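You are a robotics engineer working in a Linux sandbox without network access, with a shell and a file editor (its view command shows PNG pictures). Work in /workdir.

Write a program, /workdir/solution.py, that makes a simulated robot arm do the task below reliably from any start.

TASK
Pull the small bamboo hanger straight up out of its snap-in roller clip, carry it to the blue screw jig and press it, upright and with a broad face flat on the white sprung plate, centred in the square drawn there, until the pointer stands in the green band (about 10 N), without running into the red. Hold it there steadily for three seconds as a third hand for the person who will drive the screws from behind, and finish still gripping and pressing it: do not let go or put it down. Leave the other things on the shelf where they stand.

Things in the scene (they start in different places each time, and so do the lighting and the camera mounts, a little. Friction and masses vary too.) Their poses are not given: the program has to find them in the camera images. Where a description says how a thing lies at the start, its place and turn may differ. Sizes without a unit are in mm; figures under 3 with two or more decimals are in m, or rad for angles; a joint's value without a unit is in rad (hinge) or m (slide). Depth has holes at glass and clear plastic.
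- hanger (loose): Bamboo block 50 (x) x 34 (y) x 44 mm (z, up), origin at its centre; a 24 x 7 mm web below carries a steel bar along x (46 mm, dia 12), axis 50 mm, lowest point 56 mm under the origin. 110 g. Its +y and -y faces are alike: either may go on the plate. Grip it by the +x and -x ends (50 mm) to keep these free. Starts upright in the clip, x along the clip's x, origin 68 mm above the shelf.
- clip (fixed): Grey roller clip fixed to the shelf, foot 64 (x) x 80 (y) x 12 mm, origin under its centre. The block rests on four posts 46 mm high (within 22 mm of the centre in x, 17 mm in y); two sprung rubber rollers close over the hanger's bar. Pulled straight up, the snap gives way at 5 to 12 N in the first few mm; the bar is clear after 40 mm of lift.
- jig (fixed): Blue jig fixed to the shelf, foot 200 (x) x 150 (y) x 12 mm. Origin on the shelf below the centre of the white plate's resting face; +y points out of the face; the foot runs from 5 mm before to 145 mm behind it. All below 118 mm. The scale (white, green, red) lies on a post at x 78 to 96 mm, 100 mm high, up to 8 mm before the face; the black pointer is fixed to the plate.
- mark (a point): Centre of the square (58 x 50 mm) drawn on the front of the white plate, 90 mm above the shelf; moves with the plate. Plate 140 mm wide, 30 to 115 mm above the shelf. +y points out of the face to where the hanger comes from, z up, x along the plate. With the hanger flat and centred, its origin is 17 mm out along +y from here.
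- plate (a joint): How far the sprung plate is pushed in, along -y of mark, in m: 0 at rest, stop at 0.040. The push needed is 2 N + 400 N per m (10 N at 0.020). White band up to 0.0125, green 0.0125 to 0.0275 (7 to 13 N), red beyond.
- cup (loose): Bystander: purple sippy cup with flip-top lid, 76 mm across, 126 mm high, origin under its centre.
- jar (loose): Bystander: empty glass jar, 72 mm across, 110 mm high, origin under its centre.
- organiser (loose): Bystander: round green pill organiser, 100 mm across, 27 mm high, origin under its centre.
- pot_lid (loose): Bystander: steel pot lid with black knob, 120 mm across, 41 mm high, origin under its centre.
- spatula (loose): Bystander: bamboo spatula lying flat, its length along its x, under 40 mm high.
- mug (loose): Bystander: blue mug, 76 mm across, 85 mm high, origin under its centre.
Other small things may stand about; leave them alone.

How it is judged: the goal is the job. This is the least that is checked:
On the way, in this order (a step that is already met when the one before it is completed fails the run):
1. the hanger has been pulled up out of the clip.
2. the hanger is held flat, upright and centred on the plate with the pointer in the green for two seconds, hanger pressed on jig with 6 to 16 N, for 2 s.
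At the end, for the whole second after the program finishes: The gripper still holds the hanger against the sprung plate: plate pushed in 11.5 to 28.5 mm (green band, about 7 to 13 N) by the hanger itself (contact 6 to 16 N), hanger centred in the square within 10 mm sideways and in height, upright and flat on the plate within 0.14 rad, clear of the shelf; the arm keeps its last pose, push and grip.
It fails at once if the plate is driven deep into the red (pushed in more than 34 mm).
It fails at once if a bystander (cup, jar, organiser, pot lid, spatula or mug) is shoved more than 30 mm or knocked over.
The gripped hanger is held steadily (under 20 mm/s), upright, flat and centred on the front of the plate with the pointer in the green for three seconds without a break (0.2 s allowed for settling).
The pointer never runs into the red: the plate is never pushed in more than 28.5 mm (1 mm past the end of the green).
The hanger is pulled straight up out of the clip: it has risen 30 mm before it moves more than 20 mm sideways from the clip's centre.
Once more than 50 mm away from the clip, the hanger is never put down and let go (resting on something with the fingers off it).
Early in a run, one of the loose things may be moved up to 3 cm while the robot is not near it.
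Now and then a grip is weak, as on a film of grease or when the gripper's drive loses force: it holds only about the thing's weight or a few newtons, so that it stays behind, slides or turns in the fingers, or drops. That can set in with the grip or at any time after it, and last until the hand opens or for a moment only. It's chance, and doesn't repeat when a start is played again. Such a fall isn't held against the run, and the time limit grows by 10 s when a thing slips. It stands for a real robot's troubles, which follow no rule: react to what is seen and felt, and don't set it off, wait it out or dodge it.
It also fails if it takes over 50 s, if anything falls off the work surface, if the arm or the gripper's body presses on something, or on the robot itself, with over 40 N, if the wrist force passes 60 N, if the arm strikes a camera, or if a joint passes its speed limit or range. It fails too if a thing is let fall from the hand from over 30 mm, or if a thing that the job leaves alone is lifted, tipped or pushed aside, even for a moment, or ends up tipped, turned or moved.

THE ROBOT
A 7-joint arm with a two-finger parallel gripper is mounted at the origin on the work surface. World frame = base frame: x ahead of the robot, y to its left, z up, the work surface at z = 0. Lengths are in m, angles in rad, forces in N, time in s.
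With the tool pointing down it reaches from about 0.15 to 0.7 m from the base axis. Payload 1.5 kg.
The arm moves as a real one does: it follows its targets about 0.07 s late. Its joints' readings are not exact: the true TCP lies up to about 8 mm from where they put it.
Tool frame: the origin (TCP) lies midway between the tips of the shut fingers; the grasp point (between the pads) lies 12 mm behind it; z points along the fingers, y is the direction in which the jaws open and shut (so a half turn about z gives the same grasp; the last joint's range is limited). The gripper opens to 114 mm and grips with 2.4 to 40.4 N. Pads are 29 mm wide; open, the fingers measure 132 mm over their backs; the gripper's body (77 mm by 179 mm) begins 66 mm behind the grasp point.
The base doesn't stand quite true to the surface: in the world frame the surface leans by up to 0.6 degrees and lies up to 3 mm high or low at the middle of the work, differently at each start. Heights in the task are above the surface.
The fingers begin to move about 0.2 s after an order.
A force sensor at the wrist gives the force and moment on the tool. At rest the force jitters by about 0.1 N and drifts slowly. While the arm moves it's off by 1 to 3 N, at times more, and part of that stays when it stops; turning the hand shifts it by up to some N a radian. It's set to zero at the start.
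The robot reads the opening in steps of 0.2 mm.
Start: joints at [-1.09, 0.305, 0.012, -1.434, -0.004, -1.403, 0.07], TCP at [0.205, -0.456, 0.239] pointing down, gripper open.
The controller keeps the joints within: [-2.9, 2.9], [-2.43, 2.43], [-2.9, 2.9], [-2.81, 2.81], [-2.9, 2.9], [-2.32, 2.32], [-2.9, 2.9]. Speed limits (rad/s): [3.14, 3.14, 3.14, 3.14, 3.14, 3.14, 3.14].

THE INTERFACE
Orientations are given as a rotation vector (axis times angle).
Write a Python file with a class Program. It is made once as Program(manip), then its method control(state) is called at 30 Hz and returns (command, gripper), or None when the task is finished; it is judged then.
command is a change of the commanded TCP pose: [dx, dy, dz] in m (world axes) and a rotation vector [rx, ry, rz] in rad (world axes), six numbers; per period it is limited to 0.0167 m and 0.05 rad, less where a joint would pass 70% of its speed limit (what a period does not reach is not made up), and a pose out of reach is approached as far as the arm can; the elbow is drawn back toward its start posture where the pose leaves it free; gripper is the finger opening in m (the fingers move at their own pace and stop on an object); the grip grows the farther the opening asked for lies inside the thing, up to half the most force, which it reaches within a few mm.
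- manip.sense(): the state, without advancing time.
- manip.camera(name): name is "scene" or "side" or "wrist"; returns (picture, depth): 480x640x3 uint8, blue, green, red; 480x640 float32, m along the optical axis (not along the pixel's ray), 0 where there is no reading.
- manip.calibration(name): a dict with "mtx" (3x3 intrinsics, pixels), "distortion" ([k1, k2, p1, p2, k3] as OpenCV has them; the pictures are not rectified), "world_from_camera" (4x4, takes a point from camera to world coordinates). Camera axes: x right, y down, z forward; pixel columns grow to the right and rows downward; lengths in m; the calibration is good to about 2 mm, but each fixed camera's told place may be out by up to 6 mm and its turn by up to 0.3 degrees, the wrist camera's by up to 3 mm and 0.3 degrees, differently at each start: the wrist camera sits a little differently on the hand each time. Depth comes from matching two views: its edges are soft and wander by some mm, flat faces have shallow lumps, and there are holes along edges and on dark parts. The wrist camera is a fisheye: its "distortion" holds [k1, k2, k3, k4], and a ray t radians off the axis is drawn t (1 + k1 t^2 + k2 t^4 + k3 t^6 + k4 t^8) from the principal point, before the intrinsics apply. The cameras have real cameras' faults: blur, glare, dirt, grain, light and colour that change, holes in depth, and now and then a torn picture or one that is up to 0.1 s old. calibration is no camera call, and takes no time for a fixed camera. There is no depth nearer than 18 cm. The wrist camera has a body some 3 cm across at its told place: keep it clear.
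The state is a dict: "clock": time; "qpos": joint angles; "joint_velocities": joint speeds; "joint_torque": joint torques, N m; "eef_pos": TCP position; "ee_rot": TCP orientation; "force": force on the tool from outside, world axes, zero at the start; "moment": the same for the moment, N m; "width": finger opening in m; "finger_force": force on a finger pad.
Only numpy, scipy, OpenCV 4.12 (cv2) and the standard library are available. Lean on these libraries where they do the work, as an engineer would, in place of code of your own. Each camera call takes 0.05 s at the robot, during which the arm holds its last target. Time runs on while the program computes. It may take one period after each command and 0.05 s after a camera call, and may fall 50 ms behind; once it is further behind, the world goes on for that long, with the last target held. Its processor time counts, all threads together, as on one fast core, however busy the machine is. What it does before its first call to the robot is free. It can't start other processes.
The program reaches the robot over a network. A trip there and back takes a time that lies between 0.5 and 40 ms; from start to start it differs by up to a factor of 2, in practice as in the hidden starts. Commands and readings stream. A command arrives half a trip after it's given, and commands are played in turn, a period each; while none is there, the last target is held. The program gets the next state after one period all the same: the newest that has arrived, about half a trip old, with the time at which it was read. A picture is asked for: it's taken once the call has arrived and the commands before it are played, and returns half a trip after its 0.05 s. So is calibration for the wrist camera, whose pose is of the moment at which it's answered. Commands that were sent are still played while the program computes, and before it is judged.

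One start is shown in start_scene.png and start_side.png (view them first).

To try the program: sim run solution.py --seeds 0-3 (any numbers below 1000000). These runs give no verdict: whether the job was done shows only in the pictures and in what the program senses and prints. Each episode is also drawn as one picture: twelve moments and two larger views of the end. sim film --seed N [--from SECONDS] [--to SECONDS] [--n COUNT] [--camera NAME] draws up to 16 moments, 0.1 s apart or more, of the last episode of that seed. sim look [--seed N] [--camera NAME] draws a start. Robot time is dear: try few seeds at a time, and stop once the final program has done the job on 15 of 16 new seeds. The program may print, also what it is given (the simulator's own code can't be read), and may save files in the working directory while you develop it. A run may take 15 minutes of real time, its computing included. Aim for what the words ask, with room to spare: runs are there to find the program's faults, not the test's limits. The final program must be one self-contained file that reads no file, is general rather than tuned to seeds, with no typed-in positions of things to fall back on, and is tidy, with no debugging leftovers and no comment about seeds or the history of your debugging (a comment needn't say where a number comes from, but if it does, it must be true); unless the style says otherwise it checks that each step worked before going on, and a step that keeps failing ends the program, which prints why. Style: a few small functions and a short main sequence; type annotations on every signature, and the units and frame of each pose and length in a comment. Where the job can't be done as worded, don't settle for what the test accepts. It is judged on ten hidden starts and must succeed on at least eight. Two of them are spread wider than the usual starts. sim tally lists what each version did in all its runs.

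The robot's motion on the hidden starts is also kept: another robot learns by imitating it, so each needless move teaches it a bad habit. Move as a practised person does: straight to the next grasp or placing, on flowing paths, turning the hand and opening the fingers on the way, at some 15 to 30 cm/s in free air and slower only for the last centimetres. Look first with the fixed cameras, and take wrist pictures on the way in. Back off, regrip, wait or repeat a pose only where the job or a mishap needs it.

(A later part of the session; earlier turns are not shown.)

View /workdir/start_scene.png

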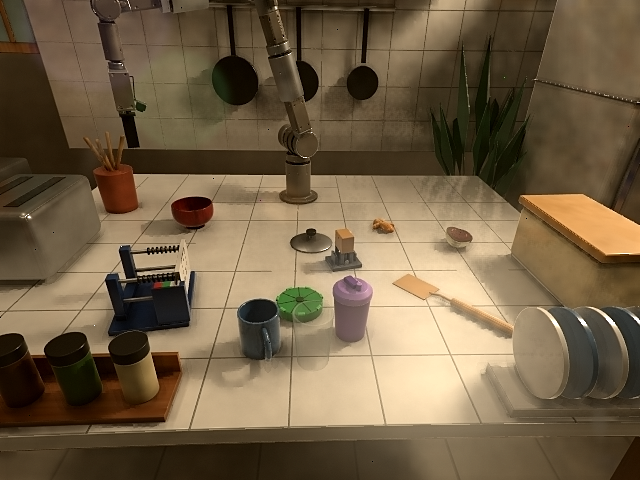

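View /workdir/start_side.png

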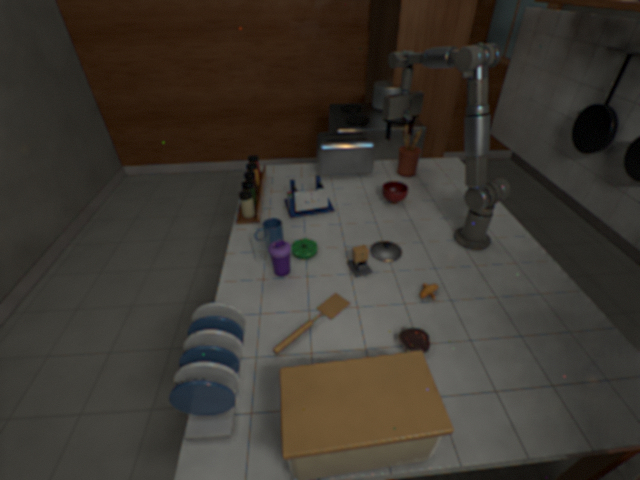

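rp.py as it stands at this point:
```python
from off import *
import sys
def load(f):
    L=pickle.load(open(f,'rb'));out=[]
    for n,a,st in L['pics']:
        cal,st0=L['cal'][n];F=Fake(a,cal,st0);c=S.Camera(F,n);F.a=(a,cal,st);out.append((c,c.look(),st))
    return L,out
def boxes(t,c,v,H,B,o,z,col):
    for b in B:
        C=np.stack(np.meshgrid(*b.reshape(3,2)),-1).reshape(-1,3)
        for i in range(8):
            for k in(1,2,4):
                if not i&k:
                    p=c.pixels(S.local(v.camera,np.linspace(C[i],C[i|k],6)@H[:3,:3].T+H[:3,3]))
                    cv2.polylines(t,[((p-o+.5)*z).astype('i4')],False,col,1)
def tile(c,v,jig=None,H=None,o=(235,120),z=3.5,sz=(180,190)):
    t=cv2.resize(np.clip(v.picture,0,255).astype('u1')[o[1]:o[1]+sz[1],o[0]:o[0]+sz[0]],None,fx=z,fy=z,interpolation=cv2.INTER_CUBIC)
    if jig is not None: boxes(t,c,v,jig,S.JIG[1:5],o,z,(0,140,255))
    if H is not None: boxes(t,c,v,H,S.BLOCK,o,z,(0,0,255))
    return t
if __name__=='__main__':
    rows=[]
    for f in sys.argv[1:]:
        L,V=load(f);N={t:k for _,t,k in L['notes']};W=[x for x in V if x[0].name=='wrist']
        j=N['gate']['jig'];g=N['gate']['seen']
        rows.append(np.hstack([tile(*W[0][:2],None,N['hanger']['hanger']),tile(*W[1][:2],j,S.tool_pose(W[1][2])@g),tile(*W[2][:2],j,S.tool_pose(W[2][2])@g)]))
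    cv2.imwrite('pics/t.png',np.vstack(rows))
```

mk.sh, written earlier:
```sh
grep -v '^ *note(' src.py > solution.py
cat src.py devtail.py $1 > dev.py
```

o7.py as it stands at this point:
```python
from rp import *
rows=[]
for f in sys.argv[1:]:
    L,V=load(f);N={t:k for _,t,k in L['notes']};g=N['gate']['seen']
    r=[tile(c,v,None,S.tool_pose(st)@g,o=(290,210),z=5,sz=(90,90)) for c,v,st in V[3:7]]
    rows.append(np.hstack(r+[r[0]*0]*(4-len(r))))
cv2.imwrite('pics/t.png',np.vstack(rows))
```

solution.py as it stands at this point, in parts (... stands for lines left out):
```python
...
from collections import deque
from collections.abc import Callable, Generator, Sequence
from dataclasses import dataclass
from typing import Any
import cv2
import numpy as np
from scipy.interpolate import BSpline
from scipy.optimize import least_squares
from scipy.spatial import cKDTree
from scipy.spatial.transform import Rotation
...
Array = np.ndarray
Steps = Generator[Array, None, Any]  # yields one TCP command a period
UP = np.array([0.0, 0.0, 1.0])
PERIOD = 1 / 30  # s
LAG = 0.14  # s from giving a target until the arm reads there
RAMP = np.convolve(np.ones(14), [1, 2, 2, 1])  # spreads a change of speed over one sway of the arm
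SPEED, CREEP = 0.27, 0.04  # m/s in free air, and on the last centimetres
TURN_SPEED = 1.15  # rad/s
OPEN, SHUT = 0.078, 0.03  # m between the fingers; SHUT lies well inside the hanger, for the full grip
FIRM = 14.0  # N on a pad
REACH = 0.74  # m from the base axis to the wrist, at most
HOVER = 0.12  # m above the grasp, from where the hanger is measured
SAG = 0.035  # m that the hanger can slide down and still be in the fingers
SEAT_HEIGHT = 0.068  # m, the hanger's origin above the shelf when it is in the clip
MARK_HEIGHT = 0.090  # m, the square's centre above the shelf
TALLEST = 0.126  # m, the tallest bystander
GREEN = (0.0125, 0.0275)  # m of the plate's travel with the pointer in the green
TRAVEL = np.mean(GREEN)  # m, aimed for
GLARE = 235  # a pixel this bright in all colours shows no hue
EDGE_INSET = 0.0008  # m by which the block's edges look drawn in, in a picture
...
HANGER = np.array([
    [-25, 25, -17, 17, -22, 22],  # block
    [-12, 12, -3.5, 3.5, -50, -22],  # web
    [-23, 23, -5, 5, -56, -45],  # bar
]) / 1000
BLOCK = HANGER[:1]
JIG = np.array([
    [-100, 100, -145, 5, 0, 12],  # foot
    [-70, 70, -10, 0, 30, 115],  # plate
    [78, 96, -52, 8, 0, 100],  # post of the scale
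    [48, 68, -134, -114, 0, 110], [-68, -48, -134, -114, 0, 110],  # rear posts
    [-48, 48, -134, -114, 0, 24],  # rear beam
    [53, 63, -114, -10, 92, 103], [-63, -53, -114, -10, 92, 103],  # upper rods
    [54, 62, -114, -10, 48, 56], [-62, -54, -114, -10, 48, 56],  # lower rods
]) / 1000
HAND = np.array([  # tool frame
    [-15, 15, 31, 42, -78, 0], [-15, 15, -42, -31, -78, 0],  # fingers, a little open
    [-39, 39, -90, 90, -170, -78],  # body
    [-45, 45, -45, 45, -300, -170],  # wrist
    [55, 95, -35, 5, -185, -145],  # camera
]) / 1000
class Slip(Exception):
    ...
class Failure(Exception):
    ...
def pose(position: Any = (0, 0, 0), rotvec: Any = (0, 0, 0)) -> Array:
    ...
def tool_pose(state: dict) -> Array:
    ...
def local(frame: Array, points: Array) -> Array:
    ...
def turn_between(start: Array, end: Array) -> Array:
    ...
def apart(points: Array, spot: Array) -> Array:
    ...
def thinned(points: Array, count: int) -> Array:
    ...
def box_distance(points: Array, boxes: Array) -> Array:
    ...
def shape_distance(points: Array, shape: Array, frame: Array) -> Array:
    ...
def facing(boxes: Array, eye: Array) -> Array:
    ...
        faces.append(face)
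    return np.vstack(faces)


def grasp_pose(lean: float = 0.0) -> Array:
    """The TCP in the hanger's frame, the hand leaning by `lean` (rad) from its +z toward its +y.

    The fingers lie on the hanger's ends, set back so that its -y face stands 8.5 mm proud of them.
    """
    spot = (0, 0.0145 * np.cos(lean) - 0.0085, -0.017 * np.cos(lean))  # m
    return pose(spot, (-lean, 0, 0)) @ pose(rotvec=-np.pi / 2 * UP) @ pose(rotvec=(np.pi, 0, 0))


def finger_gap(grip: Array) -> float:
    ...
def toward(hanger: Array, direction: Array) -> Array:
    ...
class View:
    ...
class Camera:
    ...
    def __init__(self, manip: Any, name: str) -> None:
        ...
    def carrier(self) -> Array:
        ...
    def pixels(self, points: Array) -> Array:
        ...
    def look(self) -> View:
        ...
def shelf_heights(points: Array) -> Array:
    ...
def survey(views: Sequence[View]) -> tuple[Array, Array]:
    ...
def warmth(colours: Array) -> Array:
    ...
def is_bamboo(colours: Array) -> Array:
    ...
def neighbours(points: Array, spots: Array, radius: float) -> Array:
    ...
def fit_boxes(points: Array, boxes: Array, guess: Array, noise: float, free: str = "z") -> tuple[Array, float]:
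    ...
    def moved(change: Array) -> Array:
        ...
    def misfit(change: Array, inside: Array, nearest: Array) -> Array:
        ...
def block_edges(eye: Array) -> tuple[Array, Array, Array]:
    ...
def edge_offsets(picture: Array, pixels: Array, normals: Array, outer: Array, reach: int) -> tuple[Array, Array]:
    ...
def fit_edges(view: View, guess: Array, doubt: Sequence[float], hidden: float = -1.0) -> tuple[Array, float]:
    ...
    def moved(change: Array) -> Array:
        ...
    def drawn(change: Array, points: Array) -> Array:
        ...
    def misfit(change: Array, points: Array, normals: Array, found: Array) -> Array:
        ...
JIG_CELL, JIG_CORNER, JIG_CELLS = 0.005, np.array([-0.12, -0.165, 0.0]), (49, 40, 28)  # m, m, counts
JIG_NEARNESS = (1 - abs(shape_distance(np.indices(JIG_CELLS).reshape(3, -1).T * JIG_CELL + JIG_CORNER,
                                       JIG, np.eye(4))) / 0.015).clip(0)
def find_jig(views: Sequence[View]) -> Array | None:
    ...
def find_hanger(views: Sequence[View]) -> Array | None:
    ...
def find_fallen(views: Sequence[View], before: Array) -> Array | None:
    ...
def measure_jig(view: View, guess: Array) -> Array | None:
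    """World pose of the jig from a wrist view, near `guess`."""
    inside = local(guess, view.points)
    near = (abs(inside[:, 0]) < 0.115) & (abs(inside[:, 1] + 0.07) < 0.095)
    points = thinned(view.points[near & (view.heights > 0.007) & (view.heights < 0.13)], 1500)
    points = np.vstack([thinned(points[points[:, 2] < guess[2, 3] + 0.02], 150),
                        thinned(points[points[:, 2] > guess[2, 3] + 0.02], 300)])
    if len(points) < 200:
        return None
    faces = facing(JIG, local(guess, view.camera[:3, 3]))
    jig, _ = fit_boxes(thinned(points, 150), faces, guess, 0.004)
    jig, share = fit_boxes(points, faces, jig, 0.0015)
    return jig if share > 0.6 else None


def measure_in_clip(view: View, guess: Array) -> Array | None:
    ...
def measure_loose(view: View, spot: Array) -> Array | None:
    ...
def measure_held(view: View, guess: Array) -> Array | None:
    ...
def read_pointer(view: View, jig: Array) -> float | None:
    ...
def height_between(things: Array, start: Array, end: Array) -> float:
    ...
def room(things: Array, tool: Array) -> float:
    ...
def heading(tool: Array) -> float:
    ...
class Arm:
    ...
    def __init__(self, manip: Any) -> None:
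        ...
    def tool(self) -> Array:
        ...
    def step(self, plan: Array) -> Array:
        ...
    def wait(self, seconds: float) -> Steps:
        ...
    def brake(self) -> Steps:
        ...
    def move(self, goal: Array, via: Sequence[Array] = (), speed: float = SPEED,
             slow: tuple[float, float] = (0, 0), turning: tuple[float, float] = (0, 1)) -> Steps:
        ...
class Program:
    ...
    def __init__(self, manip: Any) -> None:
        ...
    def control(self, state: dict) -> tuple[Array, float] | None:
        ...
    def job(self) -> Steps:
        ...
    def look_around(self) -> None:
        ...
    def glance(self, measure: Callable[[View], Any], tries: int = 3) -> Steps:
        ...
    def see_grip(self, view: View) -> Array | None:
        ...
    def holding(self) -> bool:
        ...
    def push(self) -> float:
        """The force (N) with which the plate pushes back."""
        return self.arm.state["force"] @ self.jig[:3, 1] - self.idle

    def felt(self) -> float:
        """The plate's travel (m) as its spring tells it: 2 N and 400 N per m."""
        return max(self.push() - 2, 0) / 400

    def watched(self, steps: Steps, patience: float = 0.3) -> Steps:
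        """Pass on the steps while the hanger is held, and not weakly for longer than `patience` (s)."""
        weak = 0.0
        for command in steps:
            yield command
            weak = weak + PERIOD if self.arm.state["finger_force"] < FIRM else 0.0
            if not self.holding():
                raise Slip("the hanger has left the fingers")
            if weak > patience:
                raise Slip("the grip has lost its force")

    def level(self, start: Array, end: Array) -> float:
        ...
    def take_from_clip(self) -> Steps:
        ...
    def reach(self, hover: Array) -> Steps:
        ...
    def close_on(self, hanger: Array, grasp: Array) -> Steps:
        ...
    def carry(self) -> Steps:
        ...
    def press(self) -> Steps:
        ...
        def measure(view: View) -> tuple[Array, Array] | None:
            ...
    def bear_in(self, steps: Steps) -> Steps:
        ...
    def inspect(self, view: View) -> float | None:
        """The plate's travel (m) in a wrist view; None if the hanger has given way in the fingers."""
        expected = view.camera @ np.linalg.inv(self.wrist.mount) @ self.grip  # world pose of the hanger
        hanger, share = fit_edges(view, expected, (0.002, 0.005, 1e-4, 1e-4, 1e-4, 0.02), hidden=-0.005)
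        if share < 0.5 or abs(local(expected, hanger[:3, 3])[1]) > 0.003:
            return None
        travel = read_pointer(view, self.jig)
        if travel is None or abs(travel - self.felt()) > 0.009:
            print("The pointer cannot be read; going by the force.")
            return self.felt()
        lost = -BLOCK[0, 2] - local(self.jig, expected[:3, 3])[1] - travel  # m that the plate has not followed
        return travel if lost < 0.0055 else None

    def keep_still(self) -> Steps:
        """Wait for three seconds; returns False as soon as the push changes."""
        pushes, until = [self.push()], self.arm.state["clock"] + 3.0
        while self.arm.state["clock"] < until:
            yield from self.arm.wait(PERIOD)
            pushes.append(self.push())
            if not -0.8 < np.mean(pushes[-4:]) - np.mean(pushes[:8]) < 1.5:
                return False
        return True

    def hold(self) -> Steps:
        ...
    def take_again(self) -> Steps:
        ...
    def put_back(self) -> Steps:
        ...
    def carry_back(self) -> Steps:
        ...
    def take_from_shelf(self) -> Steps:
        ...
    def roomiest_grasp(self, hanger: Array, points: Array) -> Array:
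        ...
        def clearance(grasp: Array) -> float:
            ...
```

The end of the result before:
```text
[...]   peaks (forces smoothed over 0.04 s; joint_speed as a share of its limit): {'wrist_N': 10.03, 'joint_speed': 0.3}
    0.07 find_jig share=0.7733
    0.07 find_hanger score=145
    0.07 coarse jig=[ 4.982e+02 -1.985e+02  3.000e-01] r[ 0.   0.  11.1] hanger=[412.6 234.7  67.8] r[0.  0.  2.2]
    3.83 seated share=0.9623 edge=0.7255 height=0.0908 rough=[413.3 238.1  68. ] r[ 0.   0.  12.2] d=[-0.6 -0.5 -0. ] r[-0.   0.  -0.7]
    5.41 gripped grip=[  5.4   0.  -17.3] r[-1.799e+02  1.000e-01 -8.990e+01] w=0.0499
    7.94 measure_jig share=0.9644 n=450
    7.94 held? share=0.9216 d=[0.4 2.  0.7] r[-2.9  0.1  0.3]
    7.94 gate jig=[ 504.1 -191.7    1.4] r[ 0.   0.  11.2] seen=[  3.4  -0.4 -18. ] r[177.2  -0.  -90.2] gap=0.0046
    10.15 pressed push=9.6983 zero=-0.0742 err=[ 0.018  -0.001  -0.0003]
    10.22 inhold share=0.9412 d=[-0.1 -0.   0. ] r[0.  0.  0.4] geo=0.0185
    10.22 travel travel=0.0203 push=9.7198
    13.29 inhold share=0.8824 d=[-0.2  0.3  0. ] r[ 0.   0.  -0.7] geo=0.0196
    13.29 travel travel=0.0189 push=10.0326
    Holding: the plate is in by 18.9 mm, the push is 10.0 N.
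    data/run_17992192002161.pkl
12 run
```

```bash
cd /workdir; cat > o10.py <<'E'
from rp import *
import re
fs=re.findall(r'data/run_\d+.pkl',open(sys.argv[1]).read())+sys.argv[2:];r=[]
for f in fs:
    L,V=load(f);N={t:k for _,t,k in L['notes']}
    if 'travel' not in N: continue
    c,v,st=V[-1];H=S.tool_pose(st)@N['gate']['seen'];o=np.array((255,200));z=3.5
    t=tile(c,v,o=o,z=z,sz=(128,90))
    P=np.array([[x,-.027,zz] for x in(-.01,0,.01) for zz in(-.02,-.01,0,.01,.02)])
    for p,q in zip(c.pixels(S.local(v.camera,P@H[:3,:3].T+H[:3,3])),P): cv2.circle(t,tuple(((p-o+.5)*z).astype(int).tolist()),2 if q[0]==0 and q[2]==0 else 1,(0,255,255),-1)
    r.append(t)
r+=[r[0]*0]*(-len(r)%4)
cv2.imwrite('pics/t.png',np.vstack([np.hstack(r[i:i+4]) for i in range(0,len(r),4)]))
E
python3 o10.py r1.txt data/run_17992190427154.pkl data/run_17992183637491.pkl; grep -A14 'seed 110' r1.txt | grep pointer.m
```

View /workdir/pics/t.png

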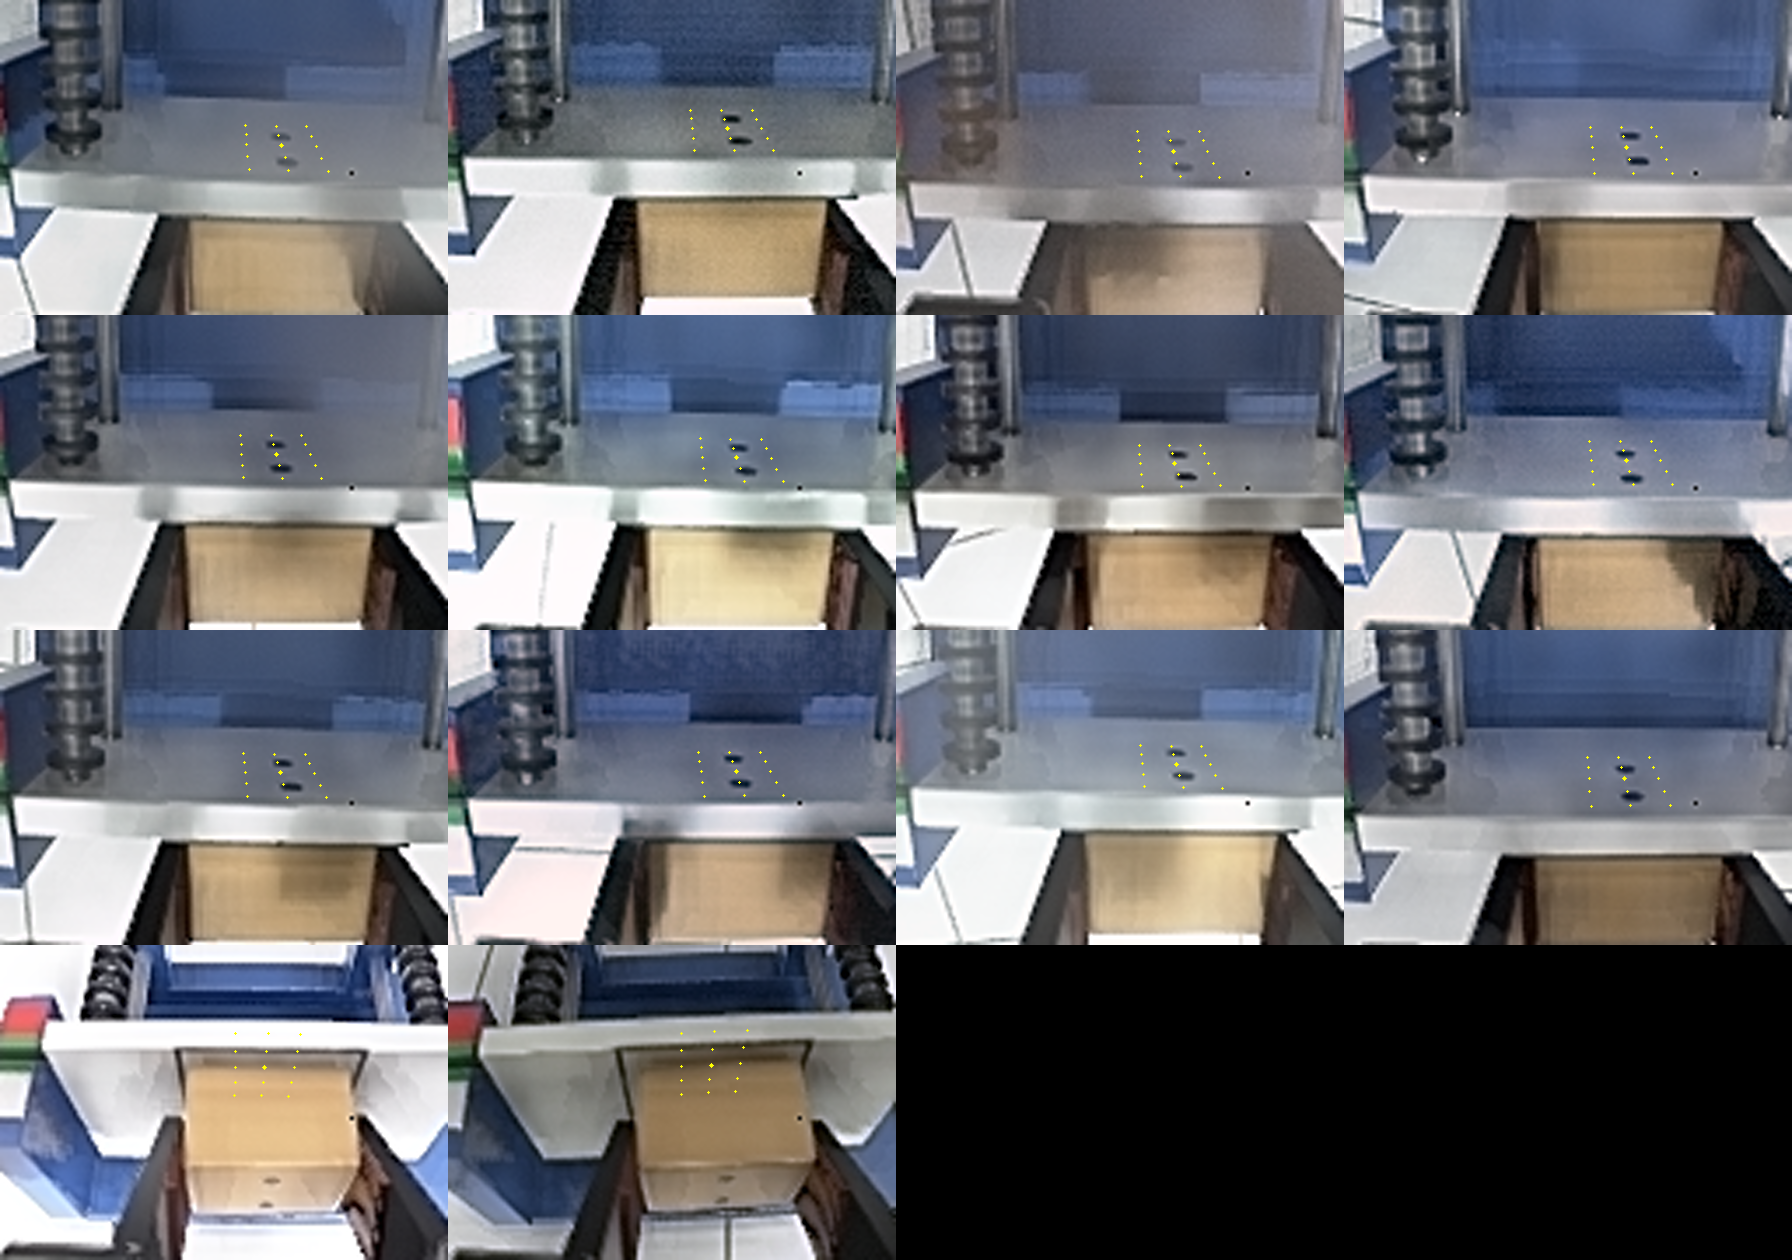

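```bash
cd /workdir; python3 - <<'E'
s=open('src.py').read()
a=s.index("        if share < 0.5 or abs(local(expected");b=s.index("    def keep_still")
s=s[:a]+'''        if share < 0.45 or abs(local(expected, hanger[:3, 3])[1]) > 0.003:
            return None
        seen = read_pointer(view, self.jig)
        reckoned = -BLOCK[0, 2] - local(self.jig, expected[:3, 3])[1]  # from where the hand is
        felt = max(self.push() - 2, 0) / 400  # from the plate's spring
        if seen is not None and abs(seen - reckoned) < 0.0055:
            return seen
        if seen is not None and abs(seen - felt) < 0.005:
            return seen if seen > reckoned else None
        print("The pointer cannot be read; going by the force and the hand's place.")
        return (reckoned + felt) / 2

'''+s[b:]
a=s.index("    def felt(");b=s.index("    def watched(");s=s[:a]+s[b:]
s=s.replace("stands 8.5 mm proud","stands 10 mm proud").replace("0.0145 * np.cos(lean) - 0.0085","0.0145 * np.cos(lean) - 0.007")
s=s.replace("    if len(points) < 200:\n        return None\n    faces","    if len(points) < 170:\n        return None\n    faces")
open('src.py','w').write(s)
E
cat > e3.py <<'E'

_P2=Program
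class Program(_P2):
    k=0
    def control(s,st):
        r=super().control(st)
        if r is None: return r
        if s.grips: s.k+=1
        n=3+int(s.seat[0,3]*1e5)%2
        if 55<s.k<=55+n: note('EMU',f=st['finger_force']); return r[0],.0515
        return r
E
sh mk.sh e3.py; sim run dev.py --seeds 30-33 > r2.txt;  grep -v -e drawn -e pointer.m -e carry.top -e ' hanger hanger' -e printed -e find_ -e coarse -e seated.s r2.txt | cut -c1-150; python3 - <<'E'
import pickle,numpy as np
S=pickle.load(open('/workdir/data/run_17992191217004.pkl','rb'))['states']
t=np.array([s['clock'] for s in S]);p=np.array([s['eef_pos'] for s in S]);tt=np.arange(0,12,.2)
q=np.array([np.interp(tt,t,a) for a in p.T]).T
print((np.linalg.norm(np.diff(q,axis=0),axis=1)/.2*100).round().astype(int))
E
```

```text
seed 30: ran (11.45 s, 0.87 s of it while the program computed)
  peaks (forces smoothed over 0.04 s; joint_speed as a share of its limit): {'wrist_N': 4.73, 'joint_speed': 0.28}
    5.52 gripped grip=[  9.    0.  -17.5] r[ 1.799e+02  1.000e-01 -8.970e+01] w=0.0499
    7.08 EMU f=20.1758
    7.12 EMU f=20.1757
    7.15 EMU f=20.1758
    7.18 EMU f=20.1754
    7.52 measure_jig share=0.9689 n=450
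    7.52 held? share=0.2376 d=[-2.8 -0.  -5.7] r[-7.5  0.1  0.6]
    7.52 held? share=0.3137 d=[-2.5 -4.7 -7.2] r[ 3.7 -0.1  7. ]
    7.52 held? share=0.2353 d=[ -2.   -2.4 -14.1] r[ 3.2 -0.8  7.2]
    7.52 held? share=0.2574 d=[-2.9  1.4 -1.9] r[-14.1   0.8   3.6]
    7.52 held? share=0.3137 d=[ -1.7  -2.8 -17.2] r[14.8 -0.7  5. ]
    7.52 held? share=0.4 d=[ -1.7  -2.8 -17.8] r[16.8 -1.   3.2]
    7.52 held? share=0.3922 d=[-2.6 -4.4 -9.4] r[1.5 0.6 3.2]
    7.52 held? share=0.42 d=[-2.5  8.7  4. ] r[ 2.1 -0.1  0.2]
    7.52 held? share=0.3667 d=[-2.  -0.3 -9. ] r[31.4 -2.1  3.6]
    7.52 held? share=0.3168 d=[-2.9  2.5 -0.8] r[-23.5   0.8   2.1]
    Starting over: the hanger has left the fingers.
    8.18 fallen spot=[ 0.3027 -0.0486  0.0405]
    9.64 loose edge=0.75 share=0.2767 all=[[0.6  0.51 0.47 0.35 0.56 0.57 0.56 0.57 0.75 0.49 0.43 0.46]
     [0.26 0.3  0.25 0.17 0.21 0.21 0.22 0.22 0.28 0.27 0.26 0.25]] hanger=[284.7 -49.6  20.8] r[104.6  88.6 -64.1]
    Stopped: the hanger lies on its end or upside down, and cannot be gripped to go on the plate.
    data/run_17992193099712.pkl
seed 31: ran (10.69 s, 0.79 s of it while the program computed)
  peaks (forces smoothed over 0.04 s; joint_speed as a share of its limit): {'wrist_N': 5.47, 'joint_speed': 0.35}
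    4.83 gripped grip=[  7.    0.  -17.2] r[-1.8e+02  1.0e-01 -9.0e+01] w=0.0499
    6.29 measure_jig share=0.9822 n=450
    6.29 held? share=0.8039 d=[-1.2 -0.5  0.9] r[-1.9  0.1 -0.7]
    6.29 gate jig=[475.1 -82.8  -3.9] r[ 0.   0.  22.8] seen=[  7.5   1.2 -18.1] r[178.1  -0.  -89.3] gap=0.0091
    6.52 EMU f=20.1994
    6.55 EMU f=20.1991
    6.58 EMU f=20.1994
    Starting over: the hanger has left the fingers.
    7.58 fallen spot=[ 0.4758 -0.035   0.0387]
    8.81 loose edge=0.9167 share=0.305 all=[[0.9  0.92 0.88 0.88 0.71 0.7  0.3  0.35 0.83 0.44 0.75 0.69]
     [0.31 0.3  0.3  0.3  0.14 0.14 0.13 0.13 0.22 0.16 0.2  0.2 ]] hanger=[475.4 -47.4  18.4] r[ 91.1  -1.2 -62.4]
    8.81 lean tipped=1.5906 grasp=[ 0.   1.4 -9.8] r[-180.   -54.7  -90. ] room=-0.0264
    Stopped: the hand cannot get at the hanger where it lies.
    data/run_17992193095199.pkl
seed 32: ran (10.19 s, 0.6 s of it while the program computed)
  peaks (forces smoothed over 0.04 s; joint_speed as a share of its limit): {'wrist_N': 5.91, 'joint_speed': 0.31}
    5.07 gripped grip=[  6.8   0.  -16. ] r[-179.9    0.   -90.1] w=0.0499
    6.63 EMU f=20.1773
    6.67 EMU f=20.1773
    6.70 EMU f=20.1776
    6.73 EMU f=20.1774
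    Starting over: the hanger has left the fingers.
    7.63 fallen spot=[ 0.6934 -0.1468  0.0297]
    8.47 loose edge=0.8542 share=0.225 all=[[0.38 0.65 0.85 0.48 0.29 0.29 0.71 0.73 0.75 0.4  0.69 0.63]
     [0.21 0.21 0.22 0.21 0.15 0.15 0.16 0.16 0.2  0.06 0.18 0.1 ]] hanger=[ 693.6 -127.7   16.1] r[ 90.1   1.3 107.6]
    8.47 lean tipped=1.5729 grasp=[ 0.  -2.5 -5.2] r[180.  -72.1 -90. ] room=-0.0197
    Stopped: the hand cannot get at the hanger where it lies.
    data/run_17992193077239.pkl
seed 33: ran (17.44 s, 0.62 s of it while the program computed)
  peaks (forces smoothed over 0.04 s; joint_speed as a share of its limit): {'wrist_N': 7.17, 'joint_speed': 0.71}
    5.71 gripped grip=[  5.9   0.  -17.3] r[-1.799e+02  1.000e-01 -8.980e+01] w=0.0501
    7.28 EMU f=20.1107
    7.31 EMU f=20.1106
    7.34 EMU f=20.1107
    Starting over: the hanger has left the fingers.
    8.38 fallen spot=[0.4198 0.0779 0.0293]
    9.83 loose edge=0.7083 share=0.6633 all=[[0.71 0.71 0.75 0.65 0.73 0.62 0.39 0.43 0.81 0.69 0.54 0.54]
     [0.66 0.66 0.54 0.52 0.32 0.32 0.33 0.33 0.43 0.43 0.39 0.4 ]] hanger=[405.4  80.7  13.6] r[ 89.8   4.1 -84.7]
    9.83 lean tipped=1.5669 grasp=[  0.    1.6 -10. ] r[-180.   -53.9  -90. ] room=0.0104
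    Stopped: the hanger is out of the arm's reach.
    data/run_17992193182228.pkl
4 run
[ 0  0  0  1 12 22 27 27 27 27 27 27 27 27 26 26 28 28 27 23  9  1  1  7
 16 19 14  6  1  1  0  3 18 22 29 26 23 25 25 25 25 25 25 25 12  2  0  4
 13 12  6  1  4  3  1  0  0  0  0]
```

```bash
cd /workdir; sed -i 's/n=3+int(s.seat\[0,3\]\*1e5)%2/n=2+int(s.seat[0,3]*1e5)%2/; s/\.0515/.0503/; s/55<s.k<=55+n/38<s.k<=38+n/' e3.py; sh mk.sh e3.py; sim run dev.py --seeds 30-32 > r2.txt;  grep -v -e drawn -e pointer.m -e carry.top -e ' hanger hanger' -e printed -e find_ -e coarse -e seated.s r2.txt | cut -c1-150; python3 o10.py r2.txt
```

```bash
cd /workdir; sed -n '/^# -* the job/,$p' solution.py; awk 'length>118' solution.py
```

```text
seed 30: ran (14.12 s, 0.28 s of it while the program computed)
  peaks (forces smoothed over 0.04 s; joint_speed as a share of its limit): {'wrist_N': 10.73, 'joint_speed': 0.27}
    5.42 gripped grip=[  9.5   0.  -17.4] r[ 1.799e+02  1.000e-01 -8.960e+01] w=0.0501
    6.42 EMU f=20.1526
    6.45 EMU f=20.1523
    7.38 measure_jig share=0.9838 n=432
    7.38 held? share=0.8627 d=[1.1 1.8 0.7] r[-0.3  0.1  0.3]
    7.38 gate jig=[425.5 -56.   -2.8] r[0.  0.  7.5] seen=[  7.8  -1.1 -18.1] r[179.6   0.  -89.9] gap=0.0101
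    9.50 pressed push=9.4708 zero=0.2871 err=[ 0.0181 -0.0012 -0.0001]
    9.57 inhold share=0.9412 d=[ 0.2  0.3 -0. ] r[-0.  -0.   0.5] geo=0.0186
    9.57 travel travel=0.0205 push=9.5451
    12.65 inhold share=1.0 d=[ 0.1  0.1 -0. ] r[-0.  -0.   0.5] geo=0.0201
    12.65 travel travel=0.0225 push=10.1428
    Holding: the plate is in by 22.5 mm, the push is 10.1 N.
    data/run_17992193795855.pkl
seed 31: ran (13.13 s, 0.28 s of it while the program computed)
  peaks (forces smoothed over 0.04 s; joint_speed as a share of its limit): {'wrist_N': 10.12, 'joint_speed': 0.4}
    4.76 gripped grip=[  6.7   0.  -17.2] r[-1.8e+02  1.0e-01 -9.0e+01] w=0.0499
    5.76 EMU f=20.1945
    5.79 EMU f=20.1939
    5.83 EMU f=20.1937
    6.29 measure_jig share=0.9889 n=450
    6.29 held? share=0.902 d=[-1.1 -0.4  1.4] r[-1.7  0.1 -0.9]
    6.29 gate jig=[475.1 -83.   -3.9] r[ 0.  0. 23.] seen=[  7.1   1.1 -18.5] r[ 1.784e+02  1.000e-01 -8.910e+01] gap=0.0088
    8.53 pressed push=9.5066 zero=0.2118 err=[ 0.018  -0.0005 -0.0002]
    8.59 inhold share=1.0 d=[-0.  -0.8 -0. ] r[-0.  -0.   0.9] geo=0.0187
    8.59 travel travel=0.0197 push=9.4034
    11.68 inhold share=0.9412 d=[ 0.  -0.6 -0. ] r[-0.  -0.   1.4] geo=0.0193
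    11.68 travel travel=0.0207 push=9.8149
    Holding: the plate is in by 20.7 mm, the push is 9.8 N.
    data/run_17992193795090.pkl
seed 32: ran (14.52 s, 0.13 s of it while the program computed)
  peaks (forces smoothed over 0.04 s; joint_speed as a share of its limit): {'wrist_N': 10.38, 'joint_speed': 0.29}
    4.98 gripped grip=[  6.8   0.  -16.3] r[-179.9    0.   -90. ] w=0.0499
    5.95 EMU f=20.1782
    5.98 EMU f=20.1771
    6.02 EMU f=20.1778
    7.18 measure_jig share=0.9378 n=450
    7.18 held? share=0.902 d=[ 1.2 -0.4  1.9] r[-1.5  0.   0.2]
    7.18 gate jig=[ 677.9 -178.1   -1.2] r[0.  0.  2.4] seen=[  7.2  -1.2 -18.2] r[178.6   0.  -90.2] gap=0.0091
    10.02 pressed push=9.5509 zero=0.0417 err=[ 0.018  -0.0013 -0.0004]
    10.08 inhold share=1.0 d=[-0.1 -0.6 -0. ] r[-0.   0.  -0.2] geo=0.0185
    10.08 travel travel=0.0197 push=9.7076
    13.15 inhold share=1.0 d=[-0.1 -0.6 -0. ] r[-0.   0.  -0.3] geo=0.0199
    13.15 travel travel=0.0217 push=10.0228
    Holding: the plate is in by 21.7 mm, the push is 10.0 N.
    data/run_17992193802446.pkl
3 run
```

```text
# ---------------------------------------------------------------- the job

class Program:
    """Runs the job, one command at a time."""

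    def __init__(self, manip: Any) -> None:
        self.scene, self.side, self.wrist = (Camera(manip, name) for name in ("scene", "side", "wrist"))
        self.arm = Arm(manip)
        self.jig = np.eye(4)  # world pose
        self.seat = np.eye(4)  # world pose of the hanger when it is in its clip
        self.grip = np.eye(4)  # pose of the hanger in the tool frame
        self.things = np.zeros((0, 3))  # surveyed points, with the jig and the clip flattened
        self.before = np.zeros((0, 3))  # surveyed points of all but the hanger
        self.grips = 0  # how often the fingers have shut
        self.idle = 0.0  # N that the wrist reads out of the plate without touching it
        self.steps = self.job()

    def control(self, state: dict) -> tuple[Array, float] | None:
        """The next TCP command and finger opening, or None at the end."""
        self.arm.state = state
        try:
            return next(self.steps), self.arm.opening
        except StopIteration:
            return None
        except Failure as reason:
            print(f"Stopped: {reason}.")
            return None

    def job(self) -> Steps:
        """The main sequence; after a slip it starts over with a fresh grip."""
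        self.look_around()
        pick_up = self.take_from_clip
        for _ in range(5):
            try:
                yield from pick_up()
                yield from self.watched(self.carry())
                yield from self.watched(self.press())
                yield from self.watched(self.hold())
                return
            except Slip as slip:
                print(f"Starting over: {slip}.")
                pick_up = self.take_again
        raise Failure("no grip on the hanger has held")

    # ---- looking and feeling

    def look_around(self) -> None:
        """Find the jig, the hanger and whatever else stands about with the fixed cameras."""
        for _ in range(3):
            views = [self.scene.look(), self.side.look()]
            jig, hanger = find_jig(views), find_hanger(views)
            if jig is not None and hanger is not None:
                break
        else:
            raise Failure(f"the {'jig' if jig is None else 'hanger'} is not to be seen")
        self.jig, self.seat = jig, toward(hanger, jig[:3, 1])
        points, _ = survey(views)
        at_clip = apart(points, hanger[:3, 3]) < 0.07
        at_jig = (abs(local(jig, points)[:, :2] - (0, -0.09)) < (0.115, 0.11)).all(1)
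        self.before = points[~(at_clip & (points[:, 2] > 0.045))]
        self.things = points * np.where((at_clip | at_jig)[:, None], (1, 1, 0), 1)

    def glance(self, measure: Callable[[View], Any], tries: int = 3) -> Steps:
        """Returns what `measure` makes of a wrist view at rest; None if it makes nothing of any."""
        for _ in range(tries):
            yield from self.arm.wait(2 * PERIOD)
            result = measure(self.wrist.look())
            if result is not None:
                return result
        return None

    def see_grip(self, view: View) -> Array | None:
        """Pose of the hanger in the tool frame, as a wrist view shows it."""
        tool = view.camera @ np.linalg.inv(self.wrist.mount)
        hanger = measure_held(view, tool @ self.grip)
        return None if hanger is None else np.linalg.inv(tool) @ hanger

    def holding(self) -> bool:
        """Whether the fingers are shut on something as long as the hanger."""
        return self.arm.opening == SHUT and 0.046 < self.arm.state["width"] < 0.06

    def push(self) -> float:
        """The force (N) with which the plate pushes back."""
        return self.arm.state["force"] @ self.jig[:3, 1] - self.idle

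    def watched(self, steps: Steps, patience: float = 0.3) -> Steps:
        """Pass on the steps while the hanger is held, and not weakly for longer than `patience` (s)."""
        weak = 0.0
        for command in steps:
            yield command
            weak = weak + PERIOD if self.arm.state["finger_force"] < FIRM else 0.0
            if not self.holding():
                raise Slip("the hanger has left the fingers")
            if weak > patience:
                raise Slip("the grip has lost its force")

    def level(self, start: Array, end: Array) -> float:
        """The world z (m) at which the hanger's origin clears all between two world points, even if it sags."""
        shelf = self.seat[2, 3] - SEAT_HEIGHT
        return shelf + max(height_between(self.things, start, end), 0.03) + SAG - HANGER[2, 4]

    # ---- the steps of the job

    def take_from_clip(self) -> Steps:
        """Reach over the clip, measure the hanger and grip it; look for it if it is not there."""
        yield from self.reach(pose(HOVER * UP) @ self.seat @ grasp_pose())
        hanger = yield from self.glance(lambda view: measure_in_clip(view, self.seat))
        if hanger is None:
            yield from self.take_from_shelf()
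            return
        hanger = toward(hanger, self.seat[:3, 1])
        if not self.grips:
            self.seat = hanger
        yield from self.close_on(hanger, grasp_pose())

    def reach(self, hover: Array) -> Steps:
        """Swing the opening hand to a world pose, rising first if it is lower down."""
        here, there = self.arm.plan[:3, 3], hover[:3, 3]
        self.arm.opening, self.arm.steering = OPEN, True
        if here[2] > there[2]:
            yield from self.arm.move(hover, [np.r_[(0.25 * here + 0.75 * there)[:2], here[2]]])
        else:
            yield from self.arm.move(hover, [np.r_[here[:2], there[2]]] * 2, turning=(0.2, 1))

    def close_on(self, hanger: Array, grasp: Array) -> Steps:
        """Slide the fingers down the hanger (world pose) to `grasp` (its frame), and shut them."""
        arm, goal = self.arm, hanger @ grasp
        spot, back, rest = goal[:3, 3], -goal[:3, 2], self.arm.state["force"]
        via = [spot + 0.085 * back, spot + 0.04 * back]
        for command in arm.move(goal, via, 0.2, slow=(0, 0.004), turning=(0, 0.6)):
            left = np.linalg.norm(arm.plan[:3, 3] - spot)
            arm.opening = SHUT if left < 0.003 else arm.opening
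            yield command
            if np.linalg.norm((arm.tool - arm.plan)[:3, 3]) > 0.06:
                raise Failure("the hanger is out of the arm's reach")
            if (arm.state["force"] - rest) @ back > 10:
                arm.opening = OPEN
                raise Slip("the fingers met something on the way in")
        self.grips += 1
        for _ in range(round(0.8 / PERIOD)):
            if self.holding() and arm.state["finger_force"] > FIRM:
                break
            arm.steering = arm.state["width"] > 0.056
            yield from arm.wait(PERIOD)
        else:
            arm.opening = OPEN
            raise Slip("the fingers did not shut firmly on the hanger")
        self.grip = np.linalg.inv(arm.tool) @ hanger
        self.grip[1, 3] = 0  # the fingers have centred it

    def carry(self) -> Steps:
        """Pull the hanger straight up and swing it over the things in the way to just before the plate."""
        arm = self.arm
        start, gate = arm.plan[:3, 3], self.jig @ pose((0, 0.075, 0))
        gate[2, 3] = self.level(start, gate[:3, 3])
        gate = gate @ np.linalg.inv(self.grip)
        tipped = (arm.plan @ self.grip)[2, 2] < 0.8  # then it needs the height to turn clear of the jig
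        top = np.r_[start[:2], max(gate[2, 3], start[2] + (0.16 if tipped else 0.055 + SAG))]
        way = (gate[:3, 3] - top) * (1, 1, 0)
        via = [top - 0.04 * UP, top, top + way * min(0.4, 0.09 / np.linalg.norm(way))]
        rise = (top[2] - start[2]) / (top[2] - start[2] + np.linalg.norm(gate[:3, 3] - top))
        for command in arm.move(gate, via, 0.25, (0.006, 0), (rise, (1 + rise) / 2 if tipped else 1)):
            arm.steering = arm.steering or arm.plan[2, 3] > start[2] + 0.06
            yield command

    def press(self) -> Steps:
        """Measure the jig and the grip, then lay the hanger on the square and push to mid green."""
        def measure(view: View) -> tuple[Array, Array] | None:
            jig, grip = measure_jig(view, self.jig), self.see_grip(view)
            return None if jig is None or grip is None else (jig, grip)

        arm, found = self.arm, (yield from self.glance(measure))
        if found is None:
            raise Slip("the hanger and the jig cannot both be made out")
        self.jig, self.grip = found
        if finger_gap(self.grip) < 0.003:
            raise Slip("the fingers would meet the plate before the hanger")
        touch = self.jig @ pose((0, -BLOCK[0, 2], MARK_HEIGHT)) @ np.linalg.inv(self.grip)
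        out, spot = self.jig[:3, 1], touch[:3, 3]
        self.idle = arm.state["force"] @ out
        readings = [self.idle]
        via = [spot + 0.04 * out, spot + 0.015 * out]
        for command in self.bear_in(arm.move(pose(-TRAVEL * out) @ touch, via, 0.16, (0, 0.03), (0, 0.5))):
            if (arm.state["eef_pos"] - spot) @ out > 0.01:
                readings.append(arm.state["force"] @ out)
            self.idle = np.median(readings)
            yield command

    def bear_in(self, steps: Steps) -> Steps:
        """Pass on a move at the plate and let the trim make up for the arm's give; stop short of the red."""
        arm, limit = self.arm, max(10.3, self.push() + 1.5)  # N
        arm.steering = True
        for command in steps:
            yield command
            if self.push() > limit:
                break
        for _ in range(round(0.8 / PERIOD)):
            if abs((arm.tool - arm.plan)[:3, 3] @ self.jig[:3, 1]) < 0.002 or self.push() > limit:
                break
            yield from arm.wait(PERIOD)
        arm.steering, arm.plan = False, arm.tool

    def inspect(self, view: View) -> float | None:
        """The plate's travel (m) in a wrist view; None if the hanger has given way in the fingers."""
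        expected = view.camera @ np.linalg.inv(self.wrist.mount) @ self.grip  # world pose of the hanger
        hanger, share = fit_edges(view, expected, (0.002, 0.005, 1e-4, 1e-4, 1e-4, 0.02), hidden=-0.005)
        if share < 0.45 or abs(local(expected, hanger[:3, 3])[1]) > 0.003:
            return None
        seen = read_pointer(view, self.jig)
        reckoned = -BLOCK[0, 2] - local(self.jig, expected[:3, 3])[1]  # from where the hand is
        felt = max(self.push() - 2, 0) / 400  # from the plate's spring
        if seen is not None and abs(seen - reckoned) < 0.0055:
            return seen
        if seen is not None and abs(seen - felt) < 0.005:
            return seen if seen > reckoned else None
        print("The pointer cannot be read; going by the force and the hand's place.")
        return (reckoned + felt) / 2

    def keep_still(self) -> Steps:
        """Wait for three seconds; returns False as soon as the push changes."""
        pushes, until = [self.push()], self.arm.state["clock"] + 3.0
        while self.arm.state["clock"] < until:
            yield from self.arm.wait(PERIOD)
            pushes.append(self.push())
            if not -0.8 < np.mean(pushes[-4:]) - np.mean(pushes[:8]) < 1.5:
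                return False
        return True

    def hold(self) -> Steps:
        """Keep the pointer in mid green for three seconds, with a look before and after."""
        held = False
        for _ in range(7):
            travel = yield from self.glance(self.inspect)
            if travel is None:
                raise Slip("the hanger has given way in the fingers")
            error = travel - TRAVEL
            if abs(error) > (0.0055 if held else 0.004):
                held = False
                yield from self.bear_in(self.arm.move(pose(error * self.jig[:3, 1]) @ self.arm.tool, speed=CREEP))
            elif held:
                print(f"Holding: the plate is in by {travel * 1000:.1f} mm, the push is {self.push():.1f} N.")
                return
            else:
                held = yield from self.keep_still()
        raise Failure("the pointer does not stay in the green")

    # ---- after a slip

    def take_again(self) -> Steps:
        """Get a fresh grip, after putting the hanger back in its clip if it is still in the hand."""
        arm = self.arm
        yield from arm.brake()
        ahead = local(self.jig, arm.plan[:3, 3])
        if abs(ahead[0]) < 0.05 and ahead[1] < 0.04 and ahead[2] < 0.13:
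            arm.steering = True
            yield from arm.move(pose((0.05 - ahead[1]) * self.jig[:3, 1]) @ arm.plan, speed=0.1)
        if self.holding():
            yield from self.watched(self.put_back(), patience=np.inf)
            arm.opening = OPEN
        if apart(arm.plan[:3, 3], self.seat[:3, 3]) < 0.04:
            arm.opening = OPEN
            yield from arm.wait(0.3 if arm.state["finger_force"] > 0 else 0)
            yield from self.take_from_clip()
        else:
            yield from self.take_from_shelf()

    def put_back(self) -> Steps:
        """Snap the hanger into its clip; a grip too weak for that leaves it perched on the rollers."""
        arm = self.arm
        if apart(arm.plan[:3, 3], (self.seat @ np.linalg.inv(self.grip))[:3, 3]) > 0.004:
            yield from self.carry_back()
        arm.steering, rest = False, arm.state["force"][2]
        home = (self.seat @ np.linalg.inv(self.grip))[2, 3]  # m, world z of the TCP
        while arm.state["force"][2] - rest < 12 and arm.tool[2, 3] > home and arm.plan[2, 3] > home - 0.012:
            yield arm.step(pose(-0.025 * PERIOD * UP) @ arm.plan)
        yield arm.step(pose(0.003 * UP) @ arm.plan)

    def carry_back(self) -> Steps:
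        """Bring the hanger gently back over its clip, and lower it to just above the rollers."""
        arm = self.arm
        here, tool = arm.plan[:3, 3], self.seat @ np.linalg.inv(self.grip)
        above = pose((0.04 + SAG) * UP) @ tool
        z = max(above[2, 3], self.level(here, above[:3, 3]) + tool[2, 3] - self.seat[2, 3])
        arm.steering = True
        yield from arm.move(above, [np.r_[(here + share * (above[:3, 3] - here))[:2], z]
                                    for share in (0.05, 0.3, 1)], 0.2)
        grip = yield from self.glance(self.see_grip)
        self.grip = self.grip if grip is None else grip
        tool = self.seat @ np.linalg.inv(self.grip)
        via = [tool[:3, 3] + 0.055 * UP, tool[:3, 3] + 0.04 * UP]
        yield from arm.move(pose(0.018 * UP) @ tool, via, 0.1, turning=(0, 0.4))

    def take_from_shelf(self) -> Steps:
        """Find the hanger where it fell, and grip its ends with the hand leaning as it has room to."""
        arm = self.arm
        for _ in range(3):
            yield from arm.wait(0.4)
            views = [self.scene.look(), self.side.look()]
            spot = find_fallen(views, self.before)
            if spot is not None:
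                break
            yield from self.reach(pose(0.06 * UP) @ arm.plan)
        else:
            raise Failure("the hanger is lost from sight")
        hover = pose(rotvec=heading(arm.plan) * UP) @ pose(rotvec=(np.pi, 0, 0))
        hover[:3, 3] = np.r_[spot[:2], max(0.16, spot[2] + 0.09)] - 0.04 * hover[:3, 0]
        yield from self.reach(hover)
        hanger = yield from self.glance(lambda view: measure_loose(view, spot))
        if hanger is None:
            raise Failure("how the hanger lies cannot be made out")
        hanger = toward(hanger, UP if hanger[2, 2] < 0.8 else self.jig[:3, 1])
        grasp = self.roomiest_grasp(hanger, survey(views)[0])
        goal = hanger @ grasp
        entry = pose(-0.1 * goal[:3, 2]) @ goal
        yield from arm.move(entry, [np.r_[entry[:2, 3], arm.plan[2, 3]]], turning=(0, 0.9))
        yield from self.close_on(hanger, grasp)

    def roomiest_grasp(self, hanger: Array, points: Array) -> Array:
        """The grasp (hanger's frame) that clears the surveyed points at its world pose, and at the plate."""
        if abs(hanger[2, 0]) > 0.4 or hanger[2, 2] < -0.2:
            raise Failure("the hanger lies on its end or upside down, and cannot be gripped to go on the plate")
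        if hanger[2, 2] > 0.8:
            return grasp_pose()
        points = points[(points[:, 2] > 0.015) & (points[:, 2] < 0.135) & (apart(points, hanger[:3, 3]) < 0.35)]
        points = points[shape_distance(points, HANGER, hanger) > 0.018]
        on_plate = self.jig @ pose((0, -BLOCK[0, 2], MARK_HEIGHT))

        def clearance(grasp: Array) -> float:
            wrist = (hanger @ grasp @ pose(-0.2 * UP))[:3, 3]
            return min(room(points, hanger @ grasp), room(self.things, on_plate @ grasp),
                       REACH - np.hypot(*wrist[:2]), 0.015)

        tipped = np.arctan2(hanger[2, 1], hanger[2, 2])  # rad from upright
        grasp = max((grasp_pose(share * tipped) for share in (0.5, 0.6, 0.4, 0.7, 0.8)), key=clearance)
        if clearance(grasp) < 0:
            raise Failure("the hand cannot get at the hanger where it lies")
        return grasp
```

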